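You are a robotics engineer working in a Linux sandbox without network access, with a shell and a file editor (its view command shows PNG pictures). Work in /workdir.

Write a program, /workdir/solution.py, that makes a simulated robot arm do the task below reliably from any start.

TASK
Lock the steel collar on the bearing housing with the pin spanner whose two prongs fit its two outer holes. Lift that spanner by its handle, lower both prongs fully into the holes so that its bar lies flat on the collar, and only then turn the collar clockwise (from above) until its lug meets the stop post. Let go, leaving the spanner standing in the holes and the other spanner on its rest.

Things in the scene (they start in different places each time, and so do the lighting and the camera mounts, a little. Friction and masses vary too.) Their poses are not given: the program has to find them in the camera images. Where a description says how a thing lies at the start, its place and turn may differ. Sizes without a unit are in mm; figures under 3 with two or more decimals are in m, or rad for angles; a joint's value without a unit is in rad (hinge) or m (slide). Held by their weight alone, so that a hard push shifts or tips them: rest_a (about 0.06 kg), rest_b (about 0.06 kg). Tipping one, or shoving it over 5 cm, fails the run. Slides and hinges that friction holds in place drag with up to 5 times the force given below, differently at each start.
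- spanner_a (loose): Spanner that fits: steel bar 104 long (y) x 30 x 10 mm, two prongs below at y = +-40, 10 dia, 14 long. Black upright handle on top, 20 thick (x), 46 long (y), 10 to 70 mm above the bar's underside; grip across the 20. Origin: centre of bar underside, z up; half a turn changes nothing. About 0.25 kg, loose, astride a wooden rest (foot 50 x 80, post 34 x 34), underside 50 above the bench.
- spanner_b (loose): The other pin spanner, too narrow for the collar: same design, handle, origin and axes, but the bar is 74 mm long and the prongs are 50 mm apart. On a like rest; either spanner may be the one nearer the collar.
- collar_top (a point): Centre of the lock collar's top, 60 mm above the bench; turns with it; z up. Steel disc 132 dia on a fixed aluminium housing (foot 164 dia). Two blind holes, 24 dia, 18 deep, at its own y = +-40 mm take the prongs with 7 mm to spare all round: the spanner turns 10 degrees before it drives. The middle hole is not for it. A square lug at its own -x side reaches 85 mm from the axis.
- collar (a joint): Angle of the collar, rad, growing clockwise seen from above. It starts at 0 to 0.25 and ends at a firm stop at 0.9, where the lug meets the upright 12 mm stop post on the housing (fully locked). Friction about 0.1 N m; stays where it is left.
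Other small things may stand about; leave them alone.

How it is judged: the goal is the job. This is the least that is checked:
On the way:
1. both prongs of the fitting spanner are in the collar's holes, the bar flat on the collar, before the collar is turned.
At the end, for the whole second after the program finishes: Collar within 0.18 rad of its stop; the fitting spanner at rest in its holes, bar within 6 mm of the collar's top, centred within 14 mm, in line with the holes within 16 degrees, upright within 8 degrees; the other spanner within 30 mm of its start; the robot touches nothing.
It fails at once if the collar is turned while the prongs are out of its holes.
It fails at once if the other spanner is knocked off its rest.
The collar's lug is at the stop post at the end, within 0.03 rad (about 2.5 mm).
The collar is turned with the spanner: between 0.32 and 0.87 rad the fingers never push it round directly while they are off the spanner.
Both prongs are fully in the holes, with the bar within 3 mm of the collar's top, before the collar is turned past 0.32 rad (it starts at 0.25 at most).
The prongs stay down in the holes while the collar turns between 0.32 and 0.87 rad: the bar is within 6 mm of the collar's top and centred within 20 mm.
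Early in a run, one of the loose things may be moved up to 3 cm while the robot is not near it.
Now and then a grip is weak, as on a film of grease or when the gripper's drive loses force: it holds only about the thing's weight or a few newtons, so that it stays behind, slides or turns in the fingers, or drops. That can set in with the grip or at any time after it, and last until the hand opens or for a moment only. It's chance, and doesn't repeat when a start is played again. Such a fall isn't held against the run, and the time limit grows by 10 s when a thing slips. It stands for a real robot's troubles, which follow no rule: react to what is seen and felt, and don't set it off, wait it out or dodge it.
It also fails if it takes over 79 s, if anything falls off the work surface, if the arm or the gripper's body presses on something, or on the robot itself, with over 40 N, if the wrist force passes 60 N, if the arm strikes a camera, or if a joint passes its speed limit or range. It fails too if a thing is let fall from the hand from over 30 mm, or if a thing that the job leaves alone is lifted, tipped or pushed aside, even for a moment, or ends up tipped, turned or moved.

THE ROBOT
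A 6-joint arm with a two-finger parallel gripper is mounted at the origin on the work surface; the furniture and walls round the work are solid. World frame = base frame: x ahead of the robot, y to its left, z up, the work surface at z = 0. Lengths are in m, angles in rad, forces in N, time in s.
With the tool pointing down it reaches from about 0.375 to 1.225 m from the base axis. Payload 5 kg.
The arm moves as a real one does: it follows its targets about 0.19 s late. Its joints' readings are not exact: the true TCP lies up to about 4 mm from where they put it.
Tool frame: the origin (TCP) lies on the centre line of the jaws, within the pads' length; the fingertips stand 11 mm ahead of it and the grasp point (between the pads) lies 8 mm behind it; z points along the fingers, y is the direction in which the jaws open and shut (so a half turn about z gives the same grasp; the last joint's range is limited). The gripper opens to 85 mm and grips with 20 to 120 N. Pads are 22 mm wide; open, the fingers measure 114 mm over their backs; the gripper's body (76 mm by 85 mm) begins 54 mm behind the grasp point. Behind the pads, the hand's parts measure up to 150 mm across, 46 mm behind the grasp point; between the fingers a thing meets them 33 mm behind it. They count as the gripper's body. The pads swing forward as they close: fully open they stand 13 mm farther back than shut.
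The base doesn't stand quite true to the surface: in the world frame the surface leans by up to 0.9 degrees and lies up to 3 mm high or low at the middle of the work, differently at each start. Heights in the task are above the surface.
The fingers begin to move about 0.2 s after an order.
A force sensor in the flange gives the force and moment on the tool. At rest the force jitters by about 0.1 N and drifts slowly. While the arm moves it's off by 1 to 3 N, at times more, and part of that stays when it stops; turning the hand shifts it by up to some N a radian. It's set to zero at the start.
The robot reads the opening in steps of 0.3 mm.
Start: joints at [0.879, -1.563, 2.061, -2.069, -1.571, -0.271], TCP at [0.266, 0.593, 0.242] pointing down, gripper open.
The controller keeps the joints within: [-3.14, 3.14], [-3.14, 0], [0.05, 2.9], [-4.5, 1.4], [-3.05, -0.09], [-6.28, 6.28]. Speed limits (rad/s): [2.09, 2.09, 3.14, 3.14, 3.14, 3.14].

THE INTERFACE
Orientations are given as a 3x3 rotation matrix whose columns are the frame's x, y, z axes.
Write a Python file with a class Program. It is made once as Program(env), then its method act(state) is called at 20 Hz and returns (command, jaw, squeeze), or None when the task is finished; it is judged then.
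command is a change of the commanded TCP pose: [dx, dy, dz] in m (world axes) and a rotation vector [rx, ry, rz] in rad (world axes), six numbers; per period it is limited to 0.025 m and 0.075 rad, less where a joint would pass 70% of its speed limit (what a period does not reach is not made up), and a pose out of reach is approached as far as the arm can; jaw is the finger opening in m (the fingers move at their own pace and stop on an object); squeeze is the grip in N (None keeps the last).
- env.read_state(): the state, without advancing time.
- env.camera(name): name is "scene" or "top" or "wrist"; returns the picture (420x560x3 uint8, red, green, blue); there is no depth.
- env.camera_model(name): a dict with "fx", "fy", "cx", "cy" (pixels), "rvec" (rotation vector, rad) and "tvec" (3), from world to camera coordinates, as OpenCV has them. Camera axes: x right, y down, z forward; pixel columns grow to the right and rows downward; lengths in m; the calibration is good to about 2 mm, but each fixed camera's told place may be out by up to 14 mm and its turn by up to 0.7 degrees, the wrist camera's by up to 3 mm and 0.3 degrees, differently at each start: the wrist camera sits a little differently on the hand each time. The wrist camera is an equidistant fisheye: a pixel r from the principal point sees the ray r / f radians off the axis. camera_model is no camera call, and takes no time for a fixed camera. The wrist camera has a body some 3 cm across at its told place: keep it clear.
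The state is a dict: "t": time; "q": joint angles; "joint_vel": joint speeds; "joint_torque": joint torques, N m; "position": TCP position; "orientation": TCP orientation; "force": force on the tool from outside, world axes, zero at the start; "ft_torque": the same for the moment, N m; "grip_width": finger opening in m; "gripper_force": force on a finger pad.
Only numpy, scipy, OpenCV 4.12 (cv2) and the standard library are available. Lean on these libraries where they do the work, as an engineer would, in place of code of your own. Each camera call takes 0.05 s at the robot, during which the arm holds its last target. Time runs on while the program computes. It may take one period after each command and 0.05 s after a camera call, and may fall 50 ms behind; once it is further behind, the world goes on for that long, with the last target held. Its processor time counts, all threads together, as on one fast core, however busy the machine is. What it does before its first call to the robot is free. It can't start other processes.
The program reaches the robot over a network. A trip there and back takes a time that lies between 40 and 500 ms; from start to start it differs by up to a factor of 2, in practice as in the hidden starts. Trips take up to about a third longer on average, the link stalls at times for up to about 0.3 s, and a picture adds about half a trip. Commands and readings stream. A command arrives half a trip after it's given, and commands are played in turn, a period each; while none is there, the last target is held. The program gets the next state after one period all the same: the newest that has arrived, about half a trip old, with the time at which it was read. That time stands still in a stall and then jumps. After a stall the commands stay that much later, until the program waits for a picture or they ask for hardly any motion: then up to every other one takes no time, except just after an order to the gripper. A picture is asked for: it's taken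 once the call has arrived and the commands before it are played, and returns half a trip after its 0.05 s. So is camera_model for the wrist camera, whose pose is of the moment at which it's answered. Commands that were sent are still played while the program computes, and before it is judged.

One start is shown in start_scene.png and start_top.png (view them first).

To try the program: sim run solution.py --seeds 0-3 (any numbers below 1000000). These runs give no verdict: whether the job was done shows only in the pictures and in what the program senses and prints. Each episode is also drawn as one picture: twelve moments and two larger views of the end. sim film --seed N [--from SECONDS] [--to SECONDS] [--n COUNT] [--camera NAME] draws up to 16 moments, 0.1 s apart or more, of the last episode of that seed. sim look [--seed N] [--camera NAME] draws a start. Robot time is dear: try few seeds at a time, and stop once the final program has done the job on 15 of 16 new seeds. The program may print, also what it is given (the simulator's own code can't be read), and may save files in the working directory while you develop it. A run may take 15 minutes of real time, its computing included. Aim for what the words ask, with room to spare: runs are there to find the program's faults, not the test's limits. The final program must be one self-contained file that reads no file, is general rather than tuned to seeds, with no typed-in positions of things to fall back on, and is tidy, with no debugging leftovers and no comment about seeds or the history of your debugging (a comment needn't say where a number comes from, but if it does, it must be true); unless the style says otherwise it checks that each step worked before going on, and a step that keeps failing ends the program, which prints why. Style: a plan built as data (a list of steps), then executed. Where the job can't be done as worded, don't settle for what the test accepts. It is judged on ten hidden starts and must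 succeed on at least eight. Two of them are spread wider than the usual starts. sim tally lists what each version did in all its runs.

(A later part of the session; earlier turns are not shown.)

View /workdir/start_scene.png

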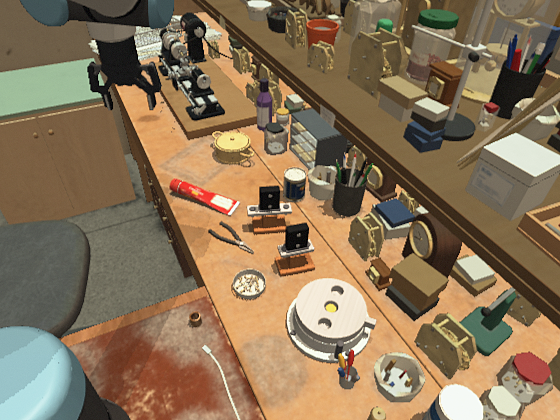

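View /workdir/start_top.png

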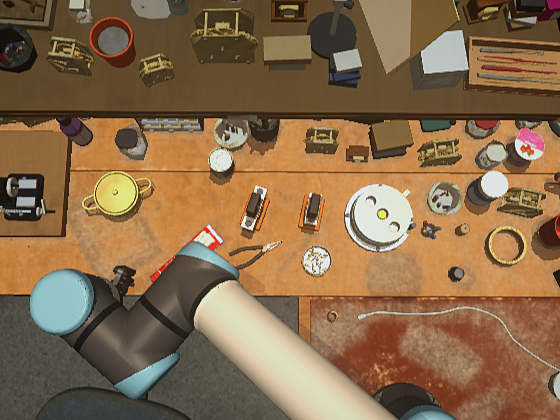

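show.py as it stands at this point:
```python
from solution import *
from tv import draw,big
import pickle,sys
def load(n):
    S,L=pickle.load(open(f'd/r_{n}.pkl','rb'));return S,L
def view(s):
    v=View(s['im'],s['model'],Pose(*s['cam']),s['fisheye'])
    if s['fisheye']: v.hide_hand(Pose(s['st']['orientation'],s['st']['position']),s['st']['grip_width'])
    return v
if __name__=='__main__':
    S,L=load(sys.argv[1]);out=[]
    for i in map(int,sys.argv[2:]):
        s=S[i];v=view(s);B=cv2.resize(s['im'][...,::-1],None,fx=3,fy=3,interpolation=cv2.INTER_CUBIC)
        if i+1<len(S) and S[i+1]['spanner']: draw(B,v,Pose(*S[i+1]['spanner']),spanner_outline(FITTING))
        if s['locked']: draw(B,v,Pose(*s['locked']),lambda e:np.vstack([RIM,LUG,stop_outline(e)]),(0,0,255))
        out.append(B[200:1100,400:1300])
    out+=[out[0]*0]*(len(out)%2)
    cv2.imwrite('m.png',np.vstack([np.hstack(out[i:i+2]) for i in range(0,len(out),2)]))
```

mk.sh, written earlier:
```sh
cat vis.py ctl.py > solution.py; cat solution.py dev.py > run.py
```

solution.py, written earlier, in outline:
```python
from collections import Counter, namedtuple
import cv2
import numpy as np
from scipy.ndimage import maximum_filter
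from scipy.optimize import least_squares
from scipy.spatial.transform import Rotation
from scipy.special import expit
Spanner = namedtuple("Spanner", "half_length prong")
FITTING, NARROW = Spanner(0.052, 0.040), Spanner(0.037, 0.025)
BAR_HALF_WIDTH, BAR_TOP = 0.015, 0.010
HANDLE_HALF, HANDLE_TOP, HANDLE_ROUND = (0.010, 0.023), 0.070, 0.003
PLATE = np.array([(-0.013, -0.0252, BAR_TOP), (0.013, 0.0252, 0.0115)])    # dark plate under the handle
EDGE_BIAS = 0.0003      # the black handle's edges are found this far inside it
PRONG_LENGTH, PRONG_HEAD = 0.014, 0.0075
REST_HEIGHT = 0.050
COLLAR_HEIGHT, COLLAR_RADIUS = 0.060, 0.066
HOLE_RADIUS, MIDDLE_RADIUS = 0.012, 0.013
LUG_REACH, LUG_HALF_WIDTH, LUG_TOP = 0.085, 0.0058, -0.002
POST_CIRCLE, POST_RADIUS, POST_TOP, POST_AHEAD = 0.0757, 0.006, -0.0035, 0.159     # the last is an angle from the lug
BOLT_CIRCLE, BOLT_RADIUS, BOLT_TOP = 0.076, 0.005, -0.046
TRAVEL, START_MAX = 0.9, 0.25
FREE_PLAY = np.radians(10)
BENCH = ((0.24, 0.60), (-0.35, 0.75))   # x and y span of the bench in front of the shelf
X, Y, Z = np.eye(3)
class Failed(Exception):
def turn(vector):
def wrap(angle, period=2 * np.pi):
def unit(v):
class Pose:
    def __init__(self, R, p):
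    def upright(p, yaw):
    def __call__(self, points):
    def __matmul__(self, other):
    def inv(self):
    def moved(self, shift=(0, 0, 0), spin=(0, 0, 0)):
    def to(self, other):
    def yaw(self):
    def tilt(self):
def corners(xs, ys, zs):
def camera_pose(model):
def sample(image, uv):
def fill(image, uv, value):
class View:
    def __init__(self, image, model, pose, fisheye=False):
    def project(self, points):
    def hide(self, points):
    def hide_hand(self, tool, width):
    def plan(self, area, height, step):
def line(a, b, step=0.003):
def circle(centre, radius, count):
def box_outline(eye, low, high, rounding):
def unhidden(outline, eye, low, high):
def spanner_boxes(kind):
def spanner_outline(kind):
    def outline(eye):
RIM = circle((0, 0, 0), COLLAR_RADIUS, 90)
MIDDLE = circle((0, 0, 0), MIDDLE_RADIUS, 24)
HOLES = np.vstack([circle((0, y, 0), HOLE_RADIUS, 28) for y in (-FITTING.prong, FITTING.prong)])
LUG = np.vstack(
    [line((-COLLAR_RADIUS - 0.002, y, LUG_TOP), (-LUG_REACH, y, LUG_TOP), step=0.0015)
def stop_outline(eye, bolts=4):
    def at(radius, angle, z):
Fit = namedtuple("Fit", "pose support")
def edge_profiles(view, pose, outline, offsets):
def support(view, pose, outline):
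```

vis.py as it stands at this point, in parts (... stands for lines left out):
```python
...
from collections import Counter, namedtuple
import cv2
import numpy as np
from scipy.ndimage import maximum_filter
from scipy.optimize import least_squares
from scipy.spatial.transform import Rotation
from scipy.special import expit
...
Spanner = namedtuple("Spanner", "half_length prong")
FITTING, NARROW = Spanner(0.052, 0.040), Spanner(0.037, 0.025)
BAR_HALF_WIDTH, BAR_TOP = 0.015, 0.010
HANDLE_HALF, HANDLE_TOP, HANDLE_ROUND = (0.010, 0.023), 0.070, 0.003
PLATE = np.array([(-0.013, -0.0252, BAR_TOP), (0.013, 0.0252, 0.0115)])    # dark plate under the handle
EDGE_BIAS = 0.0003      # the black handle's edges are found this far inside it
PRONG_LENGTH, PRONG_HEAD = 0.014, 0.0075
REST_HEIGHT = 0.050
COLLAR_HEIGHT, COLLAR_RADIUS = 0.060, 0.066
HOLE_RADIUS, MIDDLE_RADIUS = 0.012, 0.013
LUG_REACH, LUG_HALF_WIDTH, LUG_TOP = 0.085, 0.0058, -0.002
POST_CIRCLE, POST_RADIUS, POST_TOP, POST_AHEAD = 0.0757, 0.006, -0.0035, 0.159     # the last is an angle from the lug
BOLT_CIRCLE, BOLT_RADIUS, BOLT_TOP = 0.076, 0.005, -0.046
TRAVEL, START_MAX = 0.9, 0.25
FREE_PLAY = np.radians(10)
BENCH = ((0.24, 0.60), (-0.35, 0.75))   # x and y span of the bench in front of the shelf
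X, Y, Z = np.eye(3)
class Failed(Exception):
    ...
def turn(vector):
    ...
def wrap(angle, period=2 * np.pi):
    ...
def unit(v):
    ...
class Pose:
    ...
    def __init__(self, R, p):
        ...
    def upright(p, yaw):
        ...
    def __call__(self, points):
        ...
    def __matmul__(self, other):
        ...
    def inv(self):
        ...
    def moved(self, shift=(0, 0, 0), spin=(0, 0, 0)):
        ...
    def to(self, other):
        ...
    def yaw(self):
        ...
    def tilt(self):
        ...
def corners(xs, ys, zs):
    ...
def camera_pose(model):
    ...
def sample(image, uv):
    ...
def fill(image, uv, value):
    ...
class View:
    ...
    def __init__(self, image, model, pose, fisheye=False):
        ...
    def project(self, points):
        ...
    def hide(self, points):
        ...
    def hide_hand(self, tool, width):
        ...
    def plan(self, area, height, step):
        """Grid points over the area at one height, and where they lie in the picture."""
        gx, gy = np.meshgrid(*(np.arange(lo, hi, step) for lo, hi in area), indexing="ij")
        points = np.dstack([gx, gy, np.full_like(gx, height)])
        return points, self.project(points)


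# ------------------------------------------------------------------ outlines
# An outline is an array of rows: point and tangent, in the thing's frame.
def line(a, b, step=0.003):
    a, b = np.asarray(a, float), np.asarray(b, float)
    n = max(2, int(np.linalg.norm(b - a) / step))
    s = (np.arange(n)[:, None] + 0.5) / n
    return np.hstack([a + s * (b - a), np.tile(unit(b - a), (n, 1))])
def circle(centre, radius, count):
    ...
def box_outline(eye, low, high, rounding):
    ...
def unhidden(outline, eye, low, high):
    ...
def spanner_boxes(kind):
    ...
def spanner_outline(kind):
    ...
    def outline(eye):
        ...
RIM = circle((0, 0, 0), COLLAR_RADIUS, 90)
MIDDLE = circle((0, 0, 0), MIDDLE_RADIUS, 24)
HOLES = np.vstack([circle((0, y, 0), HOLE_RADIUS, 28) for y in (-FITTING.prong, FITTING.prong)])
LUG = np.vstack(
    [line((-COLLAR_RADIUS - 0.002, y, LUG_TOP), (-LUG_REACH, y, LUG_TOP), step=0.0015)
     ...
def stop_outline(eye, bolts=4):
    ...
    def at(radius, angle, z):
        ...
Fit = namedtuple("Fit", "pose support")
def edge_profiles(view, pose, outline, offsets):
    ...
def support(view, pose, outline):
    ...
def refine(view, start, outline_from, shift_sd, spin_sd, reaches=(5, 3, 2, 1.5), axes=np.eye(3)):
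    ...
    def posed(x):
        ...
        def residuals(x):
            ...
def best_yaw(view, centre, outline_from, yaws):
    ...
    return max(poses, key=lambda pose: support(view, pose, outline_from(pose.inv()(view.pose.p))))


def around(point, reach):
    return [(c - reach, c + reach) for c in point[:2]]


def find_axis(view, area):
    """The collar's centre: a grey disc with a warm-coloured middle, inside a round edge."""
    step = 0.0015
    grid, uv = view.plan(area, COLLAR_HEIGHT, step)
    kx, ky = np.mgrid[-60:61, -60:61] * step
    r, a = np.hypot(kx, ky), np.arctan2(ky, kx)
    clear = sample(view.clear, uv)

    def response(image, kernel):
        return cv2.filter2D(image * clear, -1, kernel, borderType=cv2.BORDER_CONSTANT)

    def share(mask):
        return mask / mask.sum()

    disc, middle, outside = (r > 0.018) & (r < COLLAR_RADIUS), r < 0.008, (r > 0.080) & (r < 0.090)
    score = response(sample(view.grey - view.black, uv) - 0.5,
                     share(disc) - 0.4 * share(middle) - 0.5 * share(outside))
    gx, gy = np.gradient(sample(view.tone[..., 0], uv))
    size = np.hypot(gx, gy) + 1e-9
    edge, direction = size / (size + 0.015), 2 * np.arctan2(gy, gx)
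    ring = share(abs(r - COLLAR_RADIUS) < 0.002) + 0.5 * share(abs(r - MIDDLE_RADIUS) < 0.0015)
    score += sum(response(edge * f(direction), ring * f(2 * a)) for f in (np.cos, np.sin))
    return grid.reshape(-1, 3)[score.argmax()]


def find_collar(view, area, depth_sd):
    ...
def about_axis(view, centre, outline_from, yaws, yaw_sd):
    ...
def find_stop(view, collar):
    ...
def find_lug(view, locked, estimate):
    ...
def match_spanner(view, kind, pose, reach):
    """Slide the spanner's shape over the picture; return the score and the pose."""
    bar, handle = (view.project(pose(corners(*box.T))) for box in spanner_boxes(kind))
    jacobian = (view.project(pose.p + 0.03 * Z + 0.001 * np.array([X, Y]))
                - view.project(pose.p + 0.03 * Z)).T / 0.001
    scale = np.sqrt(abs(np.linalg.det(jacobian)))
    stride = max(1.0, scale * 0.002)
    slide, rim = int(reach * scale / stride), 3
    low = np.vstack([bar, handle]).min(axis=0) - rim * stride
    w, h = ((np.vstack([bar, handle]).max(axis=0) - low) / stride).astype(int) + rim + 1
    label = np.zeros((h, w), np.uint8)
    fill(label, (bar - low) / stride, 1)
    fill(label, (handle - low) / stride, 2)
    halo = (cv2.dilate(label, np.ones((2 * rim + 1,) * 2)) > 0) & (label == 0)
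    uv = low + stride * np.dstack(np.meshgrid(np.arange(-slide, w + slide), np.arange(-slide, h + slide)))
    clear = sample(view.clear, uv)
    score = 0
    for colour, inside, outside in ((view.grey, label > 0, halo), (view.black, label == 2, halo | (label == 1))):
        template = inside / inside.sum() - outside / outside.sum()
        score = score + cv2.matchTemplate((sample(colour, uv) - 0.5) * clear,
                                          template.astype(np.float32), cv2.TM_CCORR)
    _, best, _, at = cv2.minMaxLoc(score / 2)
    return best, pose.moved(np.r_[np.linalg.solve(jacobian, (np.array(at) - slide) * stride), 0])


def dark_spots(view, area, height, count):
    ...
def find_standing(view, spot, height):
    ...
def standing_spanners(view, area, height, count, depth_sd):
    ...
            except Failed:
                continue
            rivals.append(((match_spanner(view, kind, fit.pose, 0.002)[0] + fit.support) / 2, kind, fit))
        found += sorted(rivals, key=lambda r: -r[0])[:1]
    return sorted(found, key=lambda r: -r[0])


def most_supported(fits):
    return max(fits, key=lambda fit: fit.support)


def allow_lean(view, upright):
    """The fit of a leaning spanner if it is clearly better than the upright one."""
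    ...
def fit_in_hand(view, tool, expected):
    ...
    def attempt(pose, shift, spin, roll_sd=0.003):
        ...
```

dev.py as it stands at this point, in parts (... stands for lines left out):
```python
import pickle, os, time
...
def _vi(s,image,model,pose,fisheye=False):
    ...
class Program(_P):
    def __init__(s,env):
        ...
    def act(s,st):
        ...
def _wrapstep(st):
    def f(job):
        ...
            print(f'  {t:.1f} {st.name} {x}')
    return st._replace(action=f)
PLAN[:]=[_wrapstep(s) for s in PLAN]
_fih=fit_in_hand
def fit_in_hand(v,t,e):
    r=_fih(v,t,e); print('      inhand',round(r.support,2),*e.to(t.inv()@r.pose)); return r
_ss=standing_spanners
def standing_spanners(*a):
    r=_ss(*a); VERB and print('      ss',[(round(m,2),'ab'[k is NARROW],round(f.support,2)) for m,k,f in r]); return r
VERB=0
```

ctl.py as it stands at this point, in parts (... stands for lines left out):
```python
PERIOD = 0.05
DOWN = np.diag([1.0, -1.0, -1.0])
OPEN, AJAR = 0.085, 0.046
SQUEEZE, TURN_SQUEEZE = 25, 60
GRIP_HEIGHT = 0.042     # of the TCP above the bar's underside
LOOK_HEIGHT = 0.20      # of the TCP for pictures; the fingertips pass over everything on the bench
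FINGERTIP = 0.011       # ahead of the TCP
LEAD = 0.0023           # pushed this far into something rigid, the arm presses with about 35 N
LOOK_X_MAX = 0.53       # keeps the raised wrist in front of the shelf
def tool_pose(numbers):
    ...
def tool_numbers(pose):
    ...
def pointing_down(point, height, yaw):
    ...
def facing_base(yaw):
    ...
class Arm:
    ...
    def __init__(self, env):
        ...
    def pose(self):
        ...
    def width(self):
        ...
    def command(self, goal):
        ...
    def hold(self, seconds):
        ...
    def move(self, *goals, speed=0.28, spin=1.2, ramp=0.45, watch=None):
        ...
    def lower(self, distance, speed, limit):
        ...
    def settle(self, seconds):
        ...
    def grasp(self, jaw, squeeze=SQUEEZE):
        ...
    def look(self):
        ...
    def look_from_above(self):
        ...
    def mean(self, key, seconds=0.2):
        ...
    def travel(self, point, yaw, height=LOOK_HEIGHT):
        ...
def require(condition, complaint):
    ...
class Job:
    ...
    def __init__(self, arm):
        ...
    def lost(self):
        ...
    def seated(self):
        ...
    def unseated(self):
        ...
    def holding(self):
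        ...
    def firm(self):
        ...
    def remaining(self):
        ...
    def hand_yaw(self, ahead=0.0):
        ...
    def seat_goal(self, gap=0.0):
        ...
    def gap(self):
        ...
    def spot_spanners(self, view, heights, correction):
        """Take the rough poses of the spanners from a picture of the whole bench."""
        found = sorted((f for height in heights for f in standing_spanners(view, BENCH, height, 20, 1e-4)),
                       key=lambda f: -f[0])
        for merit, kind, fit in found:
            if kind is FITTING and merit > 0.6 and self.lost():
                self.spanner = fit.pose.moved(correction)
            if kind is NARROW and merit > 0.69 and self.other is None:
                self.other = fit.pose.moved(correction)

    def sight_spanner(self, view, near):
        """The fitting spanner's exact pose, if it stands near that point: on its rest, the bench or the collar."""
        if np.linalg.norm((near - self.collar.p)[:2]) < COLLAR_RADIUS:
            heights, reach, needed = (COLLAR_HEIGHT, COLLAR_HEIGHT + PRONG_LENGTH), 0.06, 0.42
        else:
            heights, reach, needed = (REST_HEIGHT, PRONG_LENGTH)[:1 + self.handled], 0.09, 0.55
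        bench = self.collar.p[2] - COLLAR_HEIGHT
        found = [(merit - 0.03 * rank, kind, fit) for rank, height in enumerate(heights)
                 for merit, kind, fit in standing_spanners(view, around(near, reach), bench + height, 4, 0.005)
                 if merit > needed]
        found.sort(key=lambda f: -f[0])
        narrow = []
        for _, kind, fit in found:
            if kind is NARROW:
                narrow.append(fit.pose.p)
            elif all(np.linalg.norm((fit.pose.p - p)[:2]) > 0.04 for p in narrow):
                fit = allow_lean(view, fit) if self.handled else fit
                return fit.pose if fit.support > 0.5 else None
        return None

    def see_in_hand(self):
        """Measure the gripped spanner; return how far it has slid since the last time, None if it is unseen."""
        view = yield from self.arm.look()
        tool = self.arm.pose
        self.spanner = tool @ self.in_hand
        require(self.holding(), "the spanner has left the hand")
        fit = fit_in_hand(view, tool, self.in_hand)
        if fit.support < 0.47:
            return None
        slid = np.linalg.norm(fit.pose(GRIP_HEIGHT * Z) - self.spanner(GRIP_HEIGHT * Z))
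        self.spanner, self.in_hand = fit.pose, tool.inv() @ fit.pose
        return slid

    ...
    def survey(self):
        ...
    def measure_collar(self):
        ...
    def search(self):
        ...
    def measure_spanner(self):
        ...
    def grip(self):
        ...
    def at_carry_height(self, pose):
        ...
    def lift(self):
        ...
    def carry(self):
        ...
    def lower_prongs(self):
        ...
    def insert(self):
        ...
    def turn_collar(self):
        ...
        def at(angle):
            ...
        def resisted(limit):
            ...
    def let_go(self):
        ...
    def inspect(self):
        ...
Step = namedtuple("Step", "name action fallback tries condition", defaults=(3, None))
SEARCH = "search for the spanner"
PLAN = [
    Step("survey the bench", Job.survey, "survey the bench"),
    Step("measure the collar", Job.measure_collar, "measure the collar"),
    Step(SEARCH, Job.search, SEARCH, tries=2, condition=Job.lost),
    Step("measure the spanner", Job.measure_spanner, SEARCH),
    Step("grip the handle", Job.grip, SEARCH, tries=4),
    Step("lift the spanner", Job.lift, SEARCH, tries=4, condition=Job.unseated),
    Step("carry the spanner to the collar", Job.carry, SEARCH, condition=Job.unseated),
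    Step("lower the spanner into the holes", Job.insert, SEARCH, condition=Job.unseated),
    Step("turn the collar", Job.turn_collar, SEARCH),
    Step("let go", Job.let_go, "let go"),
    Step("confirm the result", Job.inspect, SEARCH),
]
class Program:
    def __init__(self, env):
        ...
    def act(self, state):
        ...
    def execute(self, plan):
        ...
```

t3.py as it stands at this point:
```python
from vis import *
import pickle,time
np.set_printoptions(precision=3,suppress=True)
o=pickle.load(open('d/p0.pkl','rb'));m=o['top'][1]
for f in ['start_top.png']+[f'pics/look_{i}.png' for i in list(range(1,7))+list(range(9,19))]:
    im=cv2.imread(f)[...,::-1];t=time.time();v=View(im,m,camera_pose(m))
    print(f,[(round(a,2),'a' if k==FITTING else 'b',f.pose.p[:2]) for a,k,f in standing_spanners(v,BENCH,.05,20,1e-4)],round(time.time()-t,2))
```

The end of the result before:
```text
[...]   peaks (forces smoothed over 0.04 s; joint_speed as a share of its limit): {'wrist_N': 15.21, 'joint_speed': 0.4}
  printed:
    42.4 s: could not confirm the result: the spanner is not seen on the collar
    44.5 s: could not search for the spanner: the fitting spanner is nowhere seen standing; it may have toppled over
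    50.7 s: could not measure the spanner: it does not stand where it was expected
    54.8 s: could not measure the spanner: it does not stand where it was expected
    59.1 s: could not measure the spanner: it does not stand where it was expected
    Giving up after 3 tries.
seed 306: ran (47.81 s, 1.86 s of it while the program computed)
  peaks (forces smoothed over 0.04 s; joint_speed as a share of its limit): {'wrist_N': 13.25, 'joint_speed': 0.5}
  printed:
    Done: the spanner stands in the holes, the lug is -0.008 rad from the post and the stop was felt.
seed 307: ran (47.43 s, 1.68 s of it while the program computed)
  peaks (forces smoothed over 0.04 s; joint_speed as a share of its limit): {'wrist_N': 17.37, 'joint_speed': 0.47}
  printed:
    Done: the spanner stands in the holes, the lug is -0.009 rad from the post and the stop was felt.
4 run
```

```bash
cd /workdir; (cat run.py; echo "VERB=1; PLAN[-1]=PLAN[-1]._replace(tries=1);PLAN[3]=PLAN[3]._replace(tries=1)") > r2.py; sim run r2.py --seeds 301 | tee o1; sim run r2.py --seeds 305 | tee o2; A=$(grep -o 'r_[0-9]*' o1|cut -c3-); B=$(grep -o 'r_[0-9]*' o2|cut -c3-); python3 -c "
from show import *
out=[]
for n,i in (($A,0),($A,3),($B,3),($B,-1)):
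    S,L=load(n);s=S[i];v=view(s)
    out.append(np.hstack([s['im'][...,::-1],(np.dstack([v.grey-v.black,v.grey-v.black,v.black])*255*(.5+.5*v.clear[...,None])).astype('u1')]))
cv2.imwrite('m.png',cv2.resize(np.vstack(out),None,fx=1.25,fy=1.25,interpolation=cv2.INTER_CUBIC))"
```

View /workdir/m.png

```text
seed 301: ran (12.48 s, 0.87 s of it while the program computed)
  peaks (forces smoothed over 0.04 s; joint_speed as a share of its limit): {'wrist_N': 1.25, 'joint_speed': 0.46}
  printed:
          ss [(0.87, 'a', 0.9), (0.86, 'b', 0.89), (0.54, 'b', 0.67), (0.53, 'b', 0.62), (0.47, 'b', 0.6)]
      0.3 survey the bench 
      0.3 measure the collar [0.4801 0.1145 0.0563] yaw 2.24 rem 0.863
          ss [(0.7, 'b', 0.79), (0.41, 'b', 0.6)]
      8.0 measure the spanner 
    10.8 s: could not measure the spanner: it does not stand where it was expected
    Giving up after 1 tries.
    log /workdir/d/r_93788.pkl
seed 301 drawn, picture: /workdir/pics/film_50_301.png
1 run
seed 305: ran (43.92 s, 1.74 s of it while the program computed)
  peaks (forces smoothed over 0.04 s; joint_speed as a share of its limit): {'wrist_N': 14.52, 'joint_speed': 0.4}
  printed:
          ss [(0.87, 'a', 0.9), (0.87, 'b', 0.9), (0.57, 'b', 0.66), (0.53, 'b', 0.64), (0.45, 'a', 0.51)]
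      0.1 survey the bench 
      0.2 measure the collar [0.4973 0.0562 0.057 ] yaw 1.96 rem 0.804
          ss [(0.65, 'a', 0.79), (0.4, 'b', 0.46), (0.28, 'b', 0.39)]
      7.0 measure the spanner seat [297.0903 -50.7125 -10.0623] yaw -0.389 tilt 0.006 world [0.4324 0.3505 0.047 ]
      9.6 grip the handle 
          inhand 0.77 [ 0.0003 -0.0008  0.0001] [ 0.0006 -0.0003 -0.0023]
      12.7 lift the spanner 
      15.6 carry the spanner to the collar 
          inhand 0.66 [0.0001 0.     0.    ] [ 0.0006 -0.0001 -0.0007]
          inhand 0.67 [ 0.0001 -0.0001 -0.    ] [ 0.0005 -0.      0.0023]
      18.1 lower the spanner into the holes seat [ 0.0394  0.2152 -3.1889] yaw -0.002 tilt 0.000 world [0.4971 0.0562 0.0538]
      31.7 turn the collar felt 1 maxT 1.35
      38.7 let go 
          ss [(0.37, 'a', 0.42)]
          ss [(0.37, 'a', 0.4), (0.2, 'a', 0.28)]
      40.6 confirm the result 
    42.3 s: could not confirm the result: the spanner is not seen on the collar
    Giving up after 1 tries.
    log /workdir/d/r_74456.pkl
seed 305 drawn, picture: /workdir/pics/film_51_305.png
1 run
```

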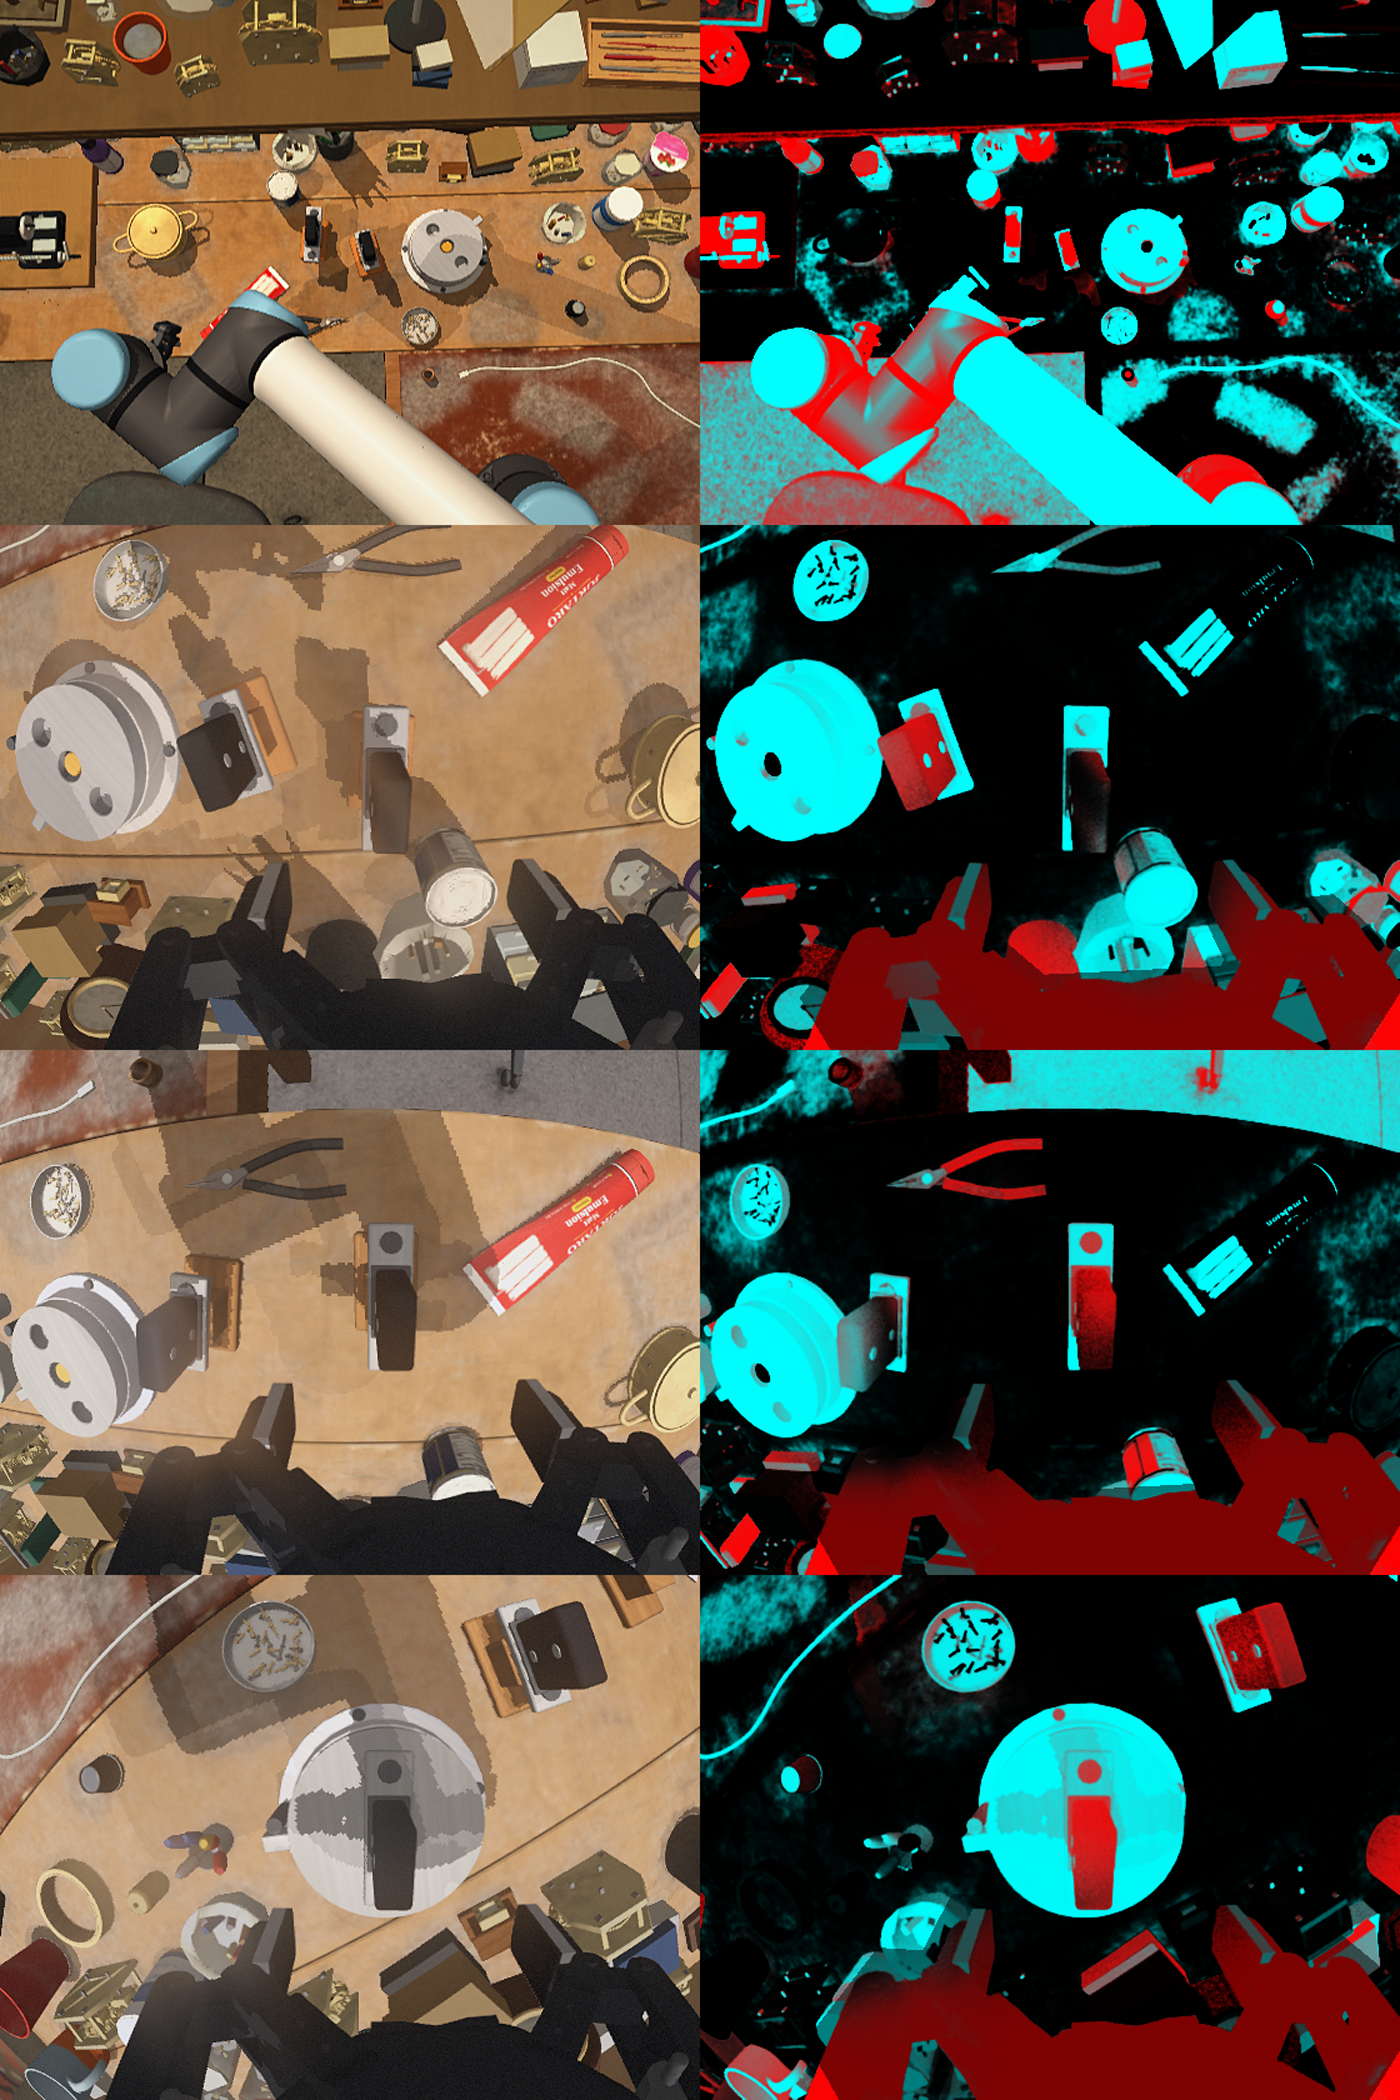

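```bash
cd /workdir; python3 - <<'E'
s=open('vis.py').read()
def rep(a,b):
    global s
    assert a in s,a
    s=s.replace(a,b)
rep('''        return points, self.project(points)
''','''        return points, self.project(points)

    def edges(self, uv):
        """Edge strength on a grid, times cosine and sine of twice the edge's normal direction."""
        gx, gy = np.gradient(sample(self.tone, uv), axis=(0, 1))
        xx, yy, xy = (gx * gx).sum(axis=2), (gy * gy).sum(axis=2), (gx * gy).sum(axis=2)
        size = np.sqrt(xx + yy) + 1e-6
        scale = sample(self.clear, uv) / (size * (size + 0.015))
        return (xx - yy) * scale, 2 * xy * scale
''')
a=s.index("    clear = sample(view.clear, uv)\n\n    def response");b=s.index("    return grid.reshape(-1, 3)[score.argmax()]")
s=s[:a]+'''
    def share(mask):
        return mask / mask.sum()

    disc, middle, outside = (r > 0.018) & (r < COLLAR_RADIUS), r < 0.008, (r > 0.080) & (r < 0.090)
    score = response(sample((view.grey - view.black - 0.5) * view.clear, uv),
                     share(disc) - 0.4 * share(middle) - 0.5 * share(outside))
    ring = share(abs(r - COLLAR_RADIUS) < 0.002) + 0.5 * share(abs(r - MIDDLE_RADIUS) < 0.0015)
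    score += sum(response(edges, ring * f(2 * a)) for edges, f in zip(view.edges(uv), (np.cos, np.sin)))
'''+s[b:]
rep('''def find_axis(''','''def response(image, kernel):
    return cv2.filter2D(image, -1, kernel, borderType=cv2.BORDER_CONSTANT)


def find_axis(''')
a=s.index("def standing_spanners");b=s.index("def most_supported")
s=s[:a]+'''def rectangle(half_x, half_y):
    points = [(half_x, half_y, 0), (-half_x, half_y, 0), (-half_x, -half_y, 0), (half_x, -half_y, 0)]
    return np.vstack([line(points[k - 1], points[k], step=0.001) for k in range(4)])


def edge_matches(view, point, reach, height, count=3):
    """Likely poses of the upright fitting spanner from edges alone, for a smudged lens spoils the colours."""
    step, half = 0.0015, 38
    layers = ((BAR_TOP, np.vstack([rectangle(BAR_HALF_WIDTH, FITTING.half_length), rectangle(*PLATE[1, :2])]
                                  + [circle((0, y, 0), PRONG_HEAD, 70) for y in (-FITTING.prong, FITTING.prong)])),
              (HANDLE_TOP, rectangle(*HANDLE_HALF)))
    yaws = np.arange(0, np.pi, np.pi / 45)
    scores = 0
    for z, outline in layers:
        grid, uv = view.plan(around(point, reach + half * step), height + z, step)
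        edges = view.edges(uv)
        layer = []
        for yaw in yaws:
            cells = np.round(outline[:, :3] @ turn(yaw * Z).T / step).astype(int) + half
            normal = np.arctan2(outline[:, 4], outline[:, 3]) + yaw + np.pi / 2
            kernels = np.zeros((2, 2 * half + 1, 2 * half + 1))
            for kernel, f in zip(kernels, (np.cos, np.sin)):
                np.add.at(kernel, (cells[:, 0], cells[:, 1]), f(2 * normal))
            layer.append(sum(map(response, edges, kernels))[half:-half, half:-half])
        scores = scores + np.array(layer)
    peaks = np.argwhere(scores == maximum_filter(scores, (5, 7, 7), mode=("wrap", "nearest", "nearest")))
    peaks = peaks[np.argsort(-scores[tuple(peaks.T)])[:count]]
    return [Pose.upright((*grid[i + half, j + half, :2], height), yaws[k]) for k, i, j in peaks]


def colour_matches(view, area, height, count):
    """Likely poses of upright spanners from their colours."""
    matches = [find_standing(view, spot, height) for spot in dark_spots(view, area, height + 0.045, count)]
    return [pose for _, pose in sorted(matches, key=lambda m: -m[0])[:5]]


def identify(view, starts, depth_sd):
    """The spanner that best explains each likely pose, as (merit, kind, fit), the most convincing first."""
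    found = []
    for pose in starts:
        rivals = []
        for kind in (FITTING, NARROW):
            try:
                fit = refine(view, pose, spanner_outline(kind), (0.01, 0.01, depth_sd), (0.005, 0.005, 0.1))
            except Failed:
                continue
            rivals.append(((match_spanner(view, kind, fit.pose, 0.002)[0] + fit.support) / 2, kind, fit))
        found += sorted(rivals, key=lambda r: -r[0])[:1]
    return sorted(found, key=lambda r: -r[0])


'''+s[b:]
open('vis.py','w').write(s)
s=open('ctl.py').read()
rep('''        found = sorted((f for height in heights for f in standing_spanners(view, BENCH, height, 20, 1e-4)),
                       key=lambda f: -f[0])
        for merit, kind, fit in found:
''','''        starts = [pose for height in heights for pose in colour_matches(view, BENCH, height, 20)]
        for merit, kind, fit in identify(view, starts, 1e-4):
''')
a=s.index("        if np.linalg.norm((near - self.collar.p)");b=s.index("    def see_in_hand")
s=s[:a]+'''        if np.linalg.norm((near - self.collar.p)[:2]) < COLLAR_RADIUS:
            heights, reach, needed = (COLLAR_HEIGHT, COLLAR_HEIGHT + PRONG_LENGTH), 0.05, 0.48
        else:
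            heights, reach, needed = (REST_HEIGHT, PRONG_LENGTH)[:1 + self.handled], 0.07, 0.6
        found = []
        for rank, height in enumerate(self.collar.p[2] - COLLAR_HEIGHT + np.array(heights)):
            starts = edge_matches(view, near, reach, height) + colour_matches(view, around(near, reach), height, 2)
            found += [(merit - 0.03 * rank, kind, fit) for merit, kind, fit in identify(view, starts, 0.005)]
        narrow = []
        for _, kind, fit in sorted(found, key=lambda f: -f[0]):
            if kind is NARROW:
                narrow.append(fit.pose.p)
            elif all(np.linalg.norm((fit.pose.p - p)[:2]) > 0.04 for p in narrow):
                fit = allow_lean(view, fit) if self.handled else fit
                return fit.pose if fit.support > needed else None
        return None

'''+s[b:]
open('ctl.py','w').write(s)
s=open('dev.py').read()
s=s.replace("standing_spanners","identify");open('dev.py','w').write(s)
E
sh mk.sh; cat > t3.py <<'E'
from vis import *
import pickle,time,glob
np.set_printoptions(precision=3,suppress=True)
o=pickle.load(open('d/p0.pkl','rb'));m=o['top'][1]
I=[(cv2.imread(f)[...,::-1],m) for f in ['start_top.png']+[f'pics/look_{i}.png' for i in list(range(1,7))+list(range(9,19))]]
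I+=[(s['im'],s['model']) for s in (pickle.load(open(f,'rb'))[0][0] for f in glob.glob('d/r_*'))]
for im,m in I:
    t=time.time();v=View(im,m,camera_pose(m));c=find_collar(v,BENCH,1e-4)
    print(c.pose.p[:2],round(c.support,2),[(round(a,2),'a' if k==FITTING else 'b') for a,k,f in identify(v,colour_matches(v,BENCH,.05,20),1e-4)],round(time.time()-t,2))
E
python3 t3.py
cat > t6.py <<'E'
from show import *
import solution,glob,time,sys
np.set_printoptions(precision=1,suppress=True)
def smudge(s,c,a,sig=55):
    im=s['im'].astype('f4');y,x=np.mgrid[:420,:560];w=a*np.exp(-((x-c[0])**2+(y-c[1])**2)/2/sig**2)[...,None]
    veil=cv2.GaussianBlur(im,(0,0),40)*.4+.6*np.array([185,150,110]);soft=im*(1-w)+cv2.GaussianBlur(im,(0,0),1.5)*w
    d=dict(s);d['im']=np.clip(soft*(1-w)+veil*w+np.random.randn(420,560,1)*1.5,0,255).astype('u1');return view(d)
_id=identify;last=[]
def ide(*a):
    r=_id(*a);last.extend(r);return r
solution.identify=ide
def one(f):
    S,L=pickle.load(open(f,'rb'));out=f+'\n'
    for i in (3,len(S)-1)[:1+(len(S)>4)]:
        s=S[i];j=Job(None);j.collar=Pose(*s['collar']);j.handled=i>3;near=s['st']['position'];ref=None
        for c,a in (((0,0),0),((310,230),.65),((310,160),.65)):
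            last.clear();t=time.time();v=smudge(s,c,a);t=time.time();p=j.sight_spanner(v,near);t=time.time()-t;b=max(last,key=lambda r:r[0])
            ref=ref or p
            out+=f"   {i} {'ab'[b[1] is NARROW]} m{b[0]:.2f} s{b[2].support:.2f} "+(f"{(p.p-ref.p)*1e3} t{p.tilt:.2f}" if p else 'NONE')+f' {t:.1f}s |'
        out+='\n'
    lk=Pose(*S[3]['locked'])
    for c in ((300,190),(230,150)):
        w=smudge(S[2],c,.65);cc=find_collar(w,around(lk.p,.14),.005);st=find_stop(w,cc.pose);out+=f'   collar {cc.support:.2f} {(cc.pose.p-lk.p)*1e3} {wrap(cc.pose.yaw-Pose(*S[3]["collar"]).yaw,np.pi):.3f} stop {st.support:.2f} {wrap(st.pose.yaw-lk.yaw):.3f}'
    for s in [s for s in S if s['in_hand']][:2]:
        t=Pose(s['st']['orientation'],s['st']['position']);e=Pose(*s['in_hand']);ff=fit_in_hand(smudge(s,(315,190),.65),t,e);out+=f'  hand {ff.support:.2f} {e.to(t.inv()@ff.pose)[0]*1e3}'
    return out
from multiprocessing import Pool
with Pool(4) as P: print('\n'.join(P.map(one,sorted(glob.glob('d/r_*')))))
E
python3 t6.py
```

```text
[0.425 0.058] 0.78 [(0.74, 'b'), (0.74, 'a'), (0.62, 'b'), (0.58, 'b'), (0.52, 'b')] 0.68
[0.444 0.051] 0.79 [(0.86, 'a'), (0.86, 'b'), (0.54, 'b'), (0.53, 'b'), (0.52, 'b')] 0.68
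[0.426 0.153] 0.78 [(0.86, 'b'), (0.85, 'a'), (0.64, 'b'), (0.51, 'b'), (0.48, 'b')] 0.65
[0.466 0.108] 0.77 [(0.85, 'a'), (0.83, 'b'), (0.62, 'b'), (0.53, 'b'), (0.5, 'b')] 0.66
[0.458 0.155] 0.78 [(0.88, 'a'), (0.86, 'b'), (0.65, 'b'), (0.61, 'b'), (0.6, 'b')] 0.66
[0.392 0.05 ] 0.81 [(0.85, 'a'), (0.84, 'b'), (0.65, 'b'), (0.6, 'b'), (0.56, 'b')] 0.67
[0.427 0.05 ] 0.78 [(0.82, 'a'), (0.81, 'b'), (0.53, 'b'), (0.51, 'b'), (0.42, 'a')] 0.66
[0.434 0.081] 0.81 [(0.88, 'a'), (0.87, 'b'), (0.57, 'b'), (0.52, 'b'), (0.48, 'a')] 0.68
[0.405 0.054] 0.76 [(0.87, 'a'), (0.86, 'b'), (0.64, 'b'), (0.6, 'b'), (0.56, 'b')] 0.67
[0.454 0.04 ] 0.8 [(0.85, 'a'), (0.85, 'b'), (0.63, 'b'), (0.55, 'b'), (0.5, 'a')] 0.7
[0.447 0.112] 0.76 [(0.85, 'a'), (0.84, 'b'), (0.62, 'b'), (0.51, 'b'), (0.5, 'b')] 0.67
[0.433 0.045] 0.8 [(0.89, 'a'), (0.86, 'b'), (0.62, 'b'), (0.55, 'b'), (0.54, 'b')] 0.69
[0.466 0.09 ] 0.75 [(0.87, 'a'), (0.85, 'b'), (0.56, 'b'), (0.51, 'b'), (0.51, 'a')] 0.67
[0.426 0.078] 0.75 [(0.86, 'a'), (0.85, 'b'), (0.85, 'b'), (0.53, 'b'), (0.49, 'b')] 0.7
[0.455 0.061] 0.79 [(0.88, 'b'), (0.86, 'a'), (0.62, 'b'), (0.55, 'b'), (0.51, 'b')] 0.67
[0.442 0.086] 0.75 [(0.8, 'a'), (0.79, 'b'), (0.54, 'b'), (0.52, 'b'), (0.44, 'a')] 0.69
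[0.471 0.051] 0.79 [(0.87, 'a'), (0.85, 'b'), (0.63, 'b'), (0.56, 'b'), (0.5, 'a')] 0.68
[0.467 0.083] 0.77 [(0.87, 'a'), (0.85, 'b'), (0.53, 'b'), (0.52, 'b'), (0.51, 'b')] 0.71
[0.434 0.016] 0.75 [(0.87, 'a'), (0.86, 'b'), (0.55, 'b'), (0.5, 'b'), (0.42, 'a')] 0.67
[0.487 0.092] 0.75 [(0.86, 'b'), (0.86, 'b'), (0.84, 'a'), (0.52, 'b'), (0.51, 'b')] 0.67
[0.475 0.1  ] 0.79 [(0.87, 'a'), (0.86, 'b'), (0.54, 'b'), (0.48, 'b'), (0.47, 'b')] 0.67
[0.417 0.035] 0.8 [(0.86, 'a'), (0.85, 'b'), (0.56, 'b'), (0.49, 'a'), (0.45, 'a')] 0.68
[0.443 0.067] 0.76 [(0.83, 'a'), (0.79, 'b'), (0.47, 'b'), (0.46, 'b'), (0.4, 'a')] 0.62
[0.47  0.041] 0.79 [(0.88, 'a'), (0.86, 'b'), (0.54, 'b'), (0.53, 'b'), (0.5, 'a')] 0.66
[0.451 0.146] 0.77 [(0.86, 'b'), (0.85, 'a'), (0.51, 'b'), (0.47, 'b'), (0.43, 'a')] 0.65
[0.454 0.051] 0.81 [(0.88, 'a'), (0.86, 'b'), (0.57, 'b'), (0.53, 'b'), (0.47, 'a')] 0.68
[0.493 0.142] 0.78 [(0.88, 'a'), (0.86, 'b'), (0.54, 'b'), (0.51, 'b'), (0.5, 'b')] 0.7
[0.434 0.027] 0.76 [(0.88, 'a'), (0.86, 'b'), (0.53, 'b'), (0.49, 'a'), (0.46, 'b')] 0.69
[0.444 0.051] 0.79 [(0.86, 'a'), (0.86, 'b'), (0.54, 'b'), (0.53, 'b'), (0.5, 'a')] 0.72
[0.499 0.047] 0.8 [(0.86, 'b'), (0.85, 'a'), (0.55, 'b'), (0.49, 'a'), (0.46, 'a')] 0.69
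[0.485 0.092] 0.78 [(0.79, 'a'), (0.77, 'b'), (0.51, 'b'), (0.51, 'b'), (0.47, 'b')] 0.66
[0.454 0.025] 0.76 [(0.84, 'a'), (0.83, 'b'), (0.52, 'b'), (0.49, 'b'), (0.42, 'a')] 0.61
[0.445 0.07 ] 0.76 [(0.88, 'a'), (0.85, 'b'), (0.55, 'b'), (0.53, 'b'), (0.51, 'b')] 0.67
[0.462 0.066] 0.78 [(0.87, 'a'), (0.84, 'b'), (0.54, 'b'), (0.52, 'b'), (0.44, 'a')] 0.66
[0.497 0.076] 0.78 [(0.87, 'a'), (0.87, 'b'), (0.56, 'b'), (0.53, 'b'), (0.45, 'a')] 0.65
d/r_1319.pkl
   3 a m0.65 s0.80 [0. 0. 0.] t0.00 0.6s |   3 a m0.37 s0.63 [-0.2  0.1  1.1] t0.00 0.4s |   3 a m0.35 s0.61 [-0.2  0.1  0.9] t0.00 0.4s |
   7 a m0.50 s0.67 [0. 0. 0.] t0.01 1.0s |   7 a m0.21 s0.48 [-0.   0.   0.3] t0.00 1.0s |   7 a m0.26 s0.47 NONE 0.9s |
   collar 0.55 [ 4.  -0.7 -0.3] 0.004 stop 0.62 -0.005   collar 0.61 [ 4.  -0.7 -0.2] 0.004 stop 0.51 -0.005  hand 0.54 [ 0. -0. -0.]  hand 0.46 [-0.1  0.2 -0.1]
d/r_25703.pkl
   3 a m0.79 s0.84 [0. 0. 0.] t0.00 0.6s |   3 a m0.40 s0.64 [-0.1 -0.1  0.6] t0.00 0.5s |   3 a m0.53 s0.69 [0.1 0.  0. ] t0.00 0.6s |
   7 a m0.62 s0.76 [0. 0. 0.] t0.00 1.0s |   7 a m0.26 s0.58 [-0.3  0.   0.7] t0.00 0.9s |   7 a m0.39 s0.57 [ 0.3 -0.1 -0.4] t0.00 1.0s |
   collar 0.60 [-0.1 -0.9 -0.1] 0.000 stop 0.67 0.001   collar 0.66 [-0.1 -0.9 -0.2] -0.000 stop 0.55 0.001  hand 0.56 [ 0.2 -0.3  0. ]  hand 0.40 [ 0. -0.  0.]
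d/r_3883.pkl
   3 a m0.65 s0.82 [0. 0. 0.] t0.00 0.5s |   3 a m0.37 s0.64 [-0.  -0.   0.5] t0.00 0.5s |   3 a m0.35 s0.62 [-0.  -0.   0.6] t0.00 0.4s |
   8 a m0.51 s0.73 [0. 0. 0.] t0.01 1.1s |   8 a m0.22 s0.52 [-0.   0.1  0.4] t0.01 0.9s |   8 a m0.30 s0.53 [ 0.   0.1 -0.1] t0.01 1.0s |
   collar 0.58 [ 0.7  0.3 -0. ] -0.000 stop 0.67 -0.011   collar 0.64 [ 0.7  0.3 -0. ] -0.001 stop 0.53 -0.011  hand 0.54 [-0.1  0.3 -0. ]  hand 0.47 [-3.5 16.4 21.8]
d/r_41801.pkl
   3 a m0.69 s0.80 [0. 0. 0.] t0.00 0.6s |   3 b m0.39 s0.49 [-0.1 -0.2  0.8] t0.00 0.5s |   3 b m0.45 s0.55 [-0.1 -0.1  0.4] t0.00 0.5s |
   10 a m0.54 s0.72 [0. 0. 0.] t0.00 1.1s |   10 a m0.22 s0.51 [0.  0.1 0.1] t0.00 0.9s |   10 a m0.29 s0.53 [-0.8  0.6  5. ] t0.00 0.9s |
   collar 0.56 [ 3.  -1.  -0.4] 0.000 stop 0.61 -0.003   collar 0.62 [ 3.  -1.  -0.5] -0.001 stop 0.44 0.000  hand 0.50 [ 0.1 -0.2  0. ]  hand 0.46 [ 3.7 -0.6 36.6]
d/r_4456.pkl
   3 a m0.83 s0.84 [0. 0. 0.] t0.01 0.6s |   3 a m0.42 s0.65 [-0.1  0.   0.4] t0.00 0.6s |   3 a m0.54 s0.66 [ 0.  -0.  -0.1] t0.00 0.6s |
   7 a m0.61 s0.75 [0. 0. 0.] t0.00 1.0s |   7 a m0.26 s0.55 [-0.1  0.1  0.4] t0.00 0.9s |   7 a m0.40 s0.55 [0.1 0.1 0.5] t0.01 1.0s |
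   collar 0.62 [ 3.  -0.2 -0. ] -0.001 stop 0.64 -0.001   collar 0.67 [ 2.9 -0.2  0. ] -0.000 stop 0.49 -0.002  hand 0.63 [-0.   0.3 -0.1]  hand 0.53 [-0.   0.1 -0. ]
d/r_62203.pkl
   3 b m0.79 s0.82 [0. 0. 0.] t0.00 0.6s |   3 b m0.78 s0.80 [-0.2  0.1  0.3] t0.00 0.6s |   3 b m0.78 s0.81 [ 0.1 -0.  -0.3] t0.00 0.6s |
   7 a m0.63 s0.81 [0. 0. 0.] t0.00 1.0s |   7 a m0.27 s0.61 [-0.2  0.1  0.8] t0.00 0.9s |   7 b m0.40 s0.58 NONE 0.9s |
   collar 0.62 [ 2.5 -0.1  0. ] -0.000 stop 0.67 -0.005   collar 0.68 [ 2.4 -0.1  0. ] 0.000 stop 0.54 -0.005  hand 0.63 [0.5 0.3 0.2]  hand 0.57 [0.2 0.1 0. ]
d/r_63070.pkl
   3 a m0.84 s0.86 [0. 0. 0.] t0.00 0.6s |   3 a m0.42 s0.68 [-0.1 -0.   0.6] t0.00 0.5s |   3 a m0.51 s0.68 [ 0.  -0.  -0.2] t0.00 0.5s |
   9 a m0.64 s0.80 [0. 0. 0.] t0.01 1.1s |   9 a m0.26 s0.60 [-0.2  0.1  0.6] t0.01 0.9s |   9 a m0.43 s0.61 [0.  0.3 0.4] t0.00 1.0s |
   collar 0.61 [ 1.6  0.5 -0. ] -0.001 stop 0.68 -0.003   collar 0.67 [ 1.7  0.5 -0.1] 0.000 stop 0.57 -0.004  hand 0.61 [ 0.3 -0.1 11.6]  hand 0.62 [0.3 0.1 0.1]
d/r_68123.pkl
   3 a m0.79 s0.83 [0. 0. 0.] t0.00 0.6s |   3 a m0.36 s0.60 [ 0.2  0.1 -0.8] t0.00 0.6s |   3 b m0.51 s0.49 NONE 0.6s |
   7 a m0.54 s0.72 [0. 0. 0.] t0.00 1.0s |   7 a m0.20 s0.51 [-0.3  0.1  1. ] t0.00 0.9s |   7 a m0.40 s0.52 [ 0.1 -0.1 -0.1] t0.00 1.0s |
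   collar 0.54 [ 2.  -2.   0.2] -0.000 stop 0.70 -0.008   collar 0.61 [ 2.1 -1.9 -0. ] 0.001 stop 0.59 -0.008  hand 0.55 [0.4 0.6 0.1]  hand 0.45 [-1.   0.3 10.9]
d/r_74456.pkl
   3 a m0.65 s0.79 [0. 0. 0.] t0.01 0.5s |   3 a m0.34 s0.59 NONE 0.5s |   3 a m0.31 s0.57 NONE 0.4s |
   7 a m0.49 s0.66 [0. 0. 0.] t0.00 1.0s |   7 a m0.18 s0.30 NONE 0.9s |   7 a m0.24 s0.46 NONE 0.9s |
   collar 0.53 [-1.4  0.2  1. ] 0.004 stop 0.46 -0.007   collar 0.60 [-1.1  0.4  0.6] 0.001 stop 0.41 -0.010  hand 0.53 [ 0.3 -0.8  0.1]  hand 0.41 [0.1 0.  0. ]
d/r_74567.pkl
   3 a m0.84 s0.85 [0. 0. 0.] t0.00 0.6s |   3 b m0.70 s0.79 [-0.1  0.   0.3] t0.00 0.6s |   3 b m0.72 s0.81 [ 0.  -0.  -0.2] t0.00 0.6s |
   10 a m0.62 s0.78 [0. 0. 0.] t0.00 1.0s |   10 a m0.26 s0.61 [-0.1  0.1  0.7] t0.00 0.9s |   10 a m0.40 s0.61 [-0.   0.   0.1] t0.00 1.0s |
   collar 0.52 [ 1.1 -1.6 -0.1] -0.000 stop 0.67 -0.007   collar 0.58 [ 1.3 -1.5 -0.3] -0.002 stop 0.52 -0.009  hand 0.63 [0.4 0.2 0.1]  hand 0.51 [ 0.1  0.  -0. ]
d/r_83679.pkl
   3 a m0.82 s0.83 [0. 0. 0.] t0.00 0.5s |   3 b m0.77 s0.79 [-0.  -0.   0.2] t0.00 0.6s |   3 b m0.77 s0.78 [ 0.2 -0.  -0.7] t0.00 0.6s |
   11 b m0.82 s0.81 NONE 1.2s |   11 b m0.47 s0.46 NONE 1.2s |   11 b m0.42 s0.42 NONE 1.2s |
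   collar 0.57 [ 2.8 -2.8 -0. ] 0.000 stop 0.69 -0.006   collar 0.64 [ 3.  -2.7 -0.3] -0.001 stop 0.55 -0.006  hand 0.60 [ 0.3 -0.1 12.2]  hand 0.59 [ 0.2 -0.1  0.1]
d/r_84673.pkl
   3 a m0.84 s0.85 [0. 0. 0.] t0.00 0.5s |   3 a m0.42 s0.67 [-0.1  0.   0.2] t0.00 0.6s |   3 a m0.52 s0.67 [-0.   0.1 -0.1] t0.00 0.6s |
   12 b m0.49 s0.49 NONE 1.1s |   12 b m0.30 s0.33 NONE 1.0s |   12 a m0.33 s0.36 NONE 1.0s |
   collar 0.64 [3.5 0.6 0. ] -0.001 stop 0.61 -0.005   collar 0.69 [ 3.6  0.6 -0.1] -0.001 stop 0.51 -0.006  hand 0.64 [-0.1 -0.  11.1]  hand 0.64 [ 0.3 -0.1  0. ]
d/r_85539.pkl
   3 a m0.85 s0.86 [0. 0. 0.] t0.00 0.6s |   3 b m0.69 s0.62 [-0.1  0.   0.4] t0.00 0.6s |   3 b m0.69 s0.61 [ 0.1  0.1 -0.5] t0.00 0.6s |
   9 a m0.63 s0.78 [0. 0. 0.] t0.00 1.1s |   9 a m0.29 s0.58 [-0.3  0.1  0.8] t0.00 1.0s |   9 a m0.47 s0.60 [-0.1  0.1  0.2] t0.00 1.2s |
   collar 0.58 [ 2.9  1.1 -0.2] -0.001 stop 0.72 0.002   collar 0.64 [ 2.9  1.2 -0.2] -0.001 stop 0.61 0.001  hand 0.66 [ 0.2 -1.2  0.1]  hand 0.51 [ 0. -0. -0.]
d/r_86795.pkl
   3 a m0.82 s0.81 [0. 0. 0.] t0.00 0.6s |   3 b m0.40 s0.42 NONE 0.6s |   3 a m0.49 s0.60 [ 0.2 -0.1 -0.9] t0.00 0.6s |
   8 a m0.51 s0.62 [0. 0. 0.] t0.00 1.0s |   8 a m0.18 s0.43 NONE 0.9s |   8 b m0.37 s0.45 NONE 0.9s |
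   collar 0.43 [ 1.7 -1.2 -0.1] -0.001 stop 0.70 0.002   collar 0.47 [ 1.7 -1.2 -0.2] -0.000 stop 0.56 0.002  hand 0.55 [ 0.   0.6 -0. ]  hand 0.36 [-0.   0.1 -0. ]
d/r_93788.pkl
   3 a m0.50 s0.76 [0. 0. 0.] t0.00 0.5s |   3 a m0.33 s0.55 NONE 0.5s |   3 a m0.31 s0.56 NONE 0.5s |
   collar 0.58 [ 2.9 -0.  -0.1] 0.000 stop 0.47 -0.002   collar 0.64 [ 2.9  0.  -0.1] -0.000 stop 0.38 -0.003
d/r_95173.pkl
   3 a m0.83 s0.85 [0. 0. 0.] t0.00 0.6s |   3 a m0.44 s0.67 [ 0. -0. -0.] t0.00 0.6s |   3 a m0.64 s0.70 [ 0.3 -0.1 -0.7] t0.01 0.6s |
   9 b m0.56 s0.69 NONE 1.1s |   9 a m0.35 s0.38 NONE 1.0s |   9 b m0.54 s0.66 NONE 1.2s |
   collar 0.61 [-1.7 -0.5  0.3] 0.000 stop 0.64 -0.015   collar 0.67 [-1.5 -0.4 -0.2] -0.000 stop 0.54 -0.015  hand 0.62 [ 0.2 -0.   0. ]
d/r_95203.pkl
   3 a m0.71 s0.80 [0. 0. 0.] t0.00 0.6s |   3 a m0.36 s0.60 NONE 0.5s |   3 a m0.35 s0.60 NONE 0.5s |
   9 a m0.55 s0.73 [0. 0. 0.] t0.00 1.0s |   9 a m0.23 s0.52 [0. 0. 0.] t0.00 0.9s |   9 a m0.29 s0.53 [-0.1  0.1  0.2] t0.00 1.0s |
   collar 0.51 [1.2 0.6 0.2] 0.001 stop 0.66 0.001   collar 0.57 [ 1.4  0.9 -0.3] -0.001 stop 0.55 0.001  hand 0.58 [0.2 0.7 0.1]  hand 0.57 [0.2 0.6 0.1]
d/r_97957.pkl
   3 a m0.78 s0.82 [0. 0. 0.] t0.00 0.6s |   3 a m0.37 s0.63 [-0.2  0.1  1.1] t0.00 0.6s |   3 a m0.39 s0.62 [-0.1  0.1  0.3] t0.00 0.6s |
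   7 a m0.59 s0.74 [0. 0. 0.] t0.01 1.1s |   7 a m0.23 s0.53 [ 0.1  0.1 -0.2] t0.00 0.9s |   7 a m0.35 s0.54 [-0.   0.1 -0.2] t0.01 1.1s |
   collar 0.54 [ 0.2 -0.4  0. ] -0.000 stop 0.68 0.000   collar 0.60 [ 0.4 -0.4 -0.2] -0.001 stop 0.49 -0.002  hand 0.57 [ 0.1 -0.4  0. ]  hand 0.46 [-0.   0.1 -0. ]
```

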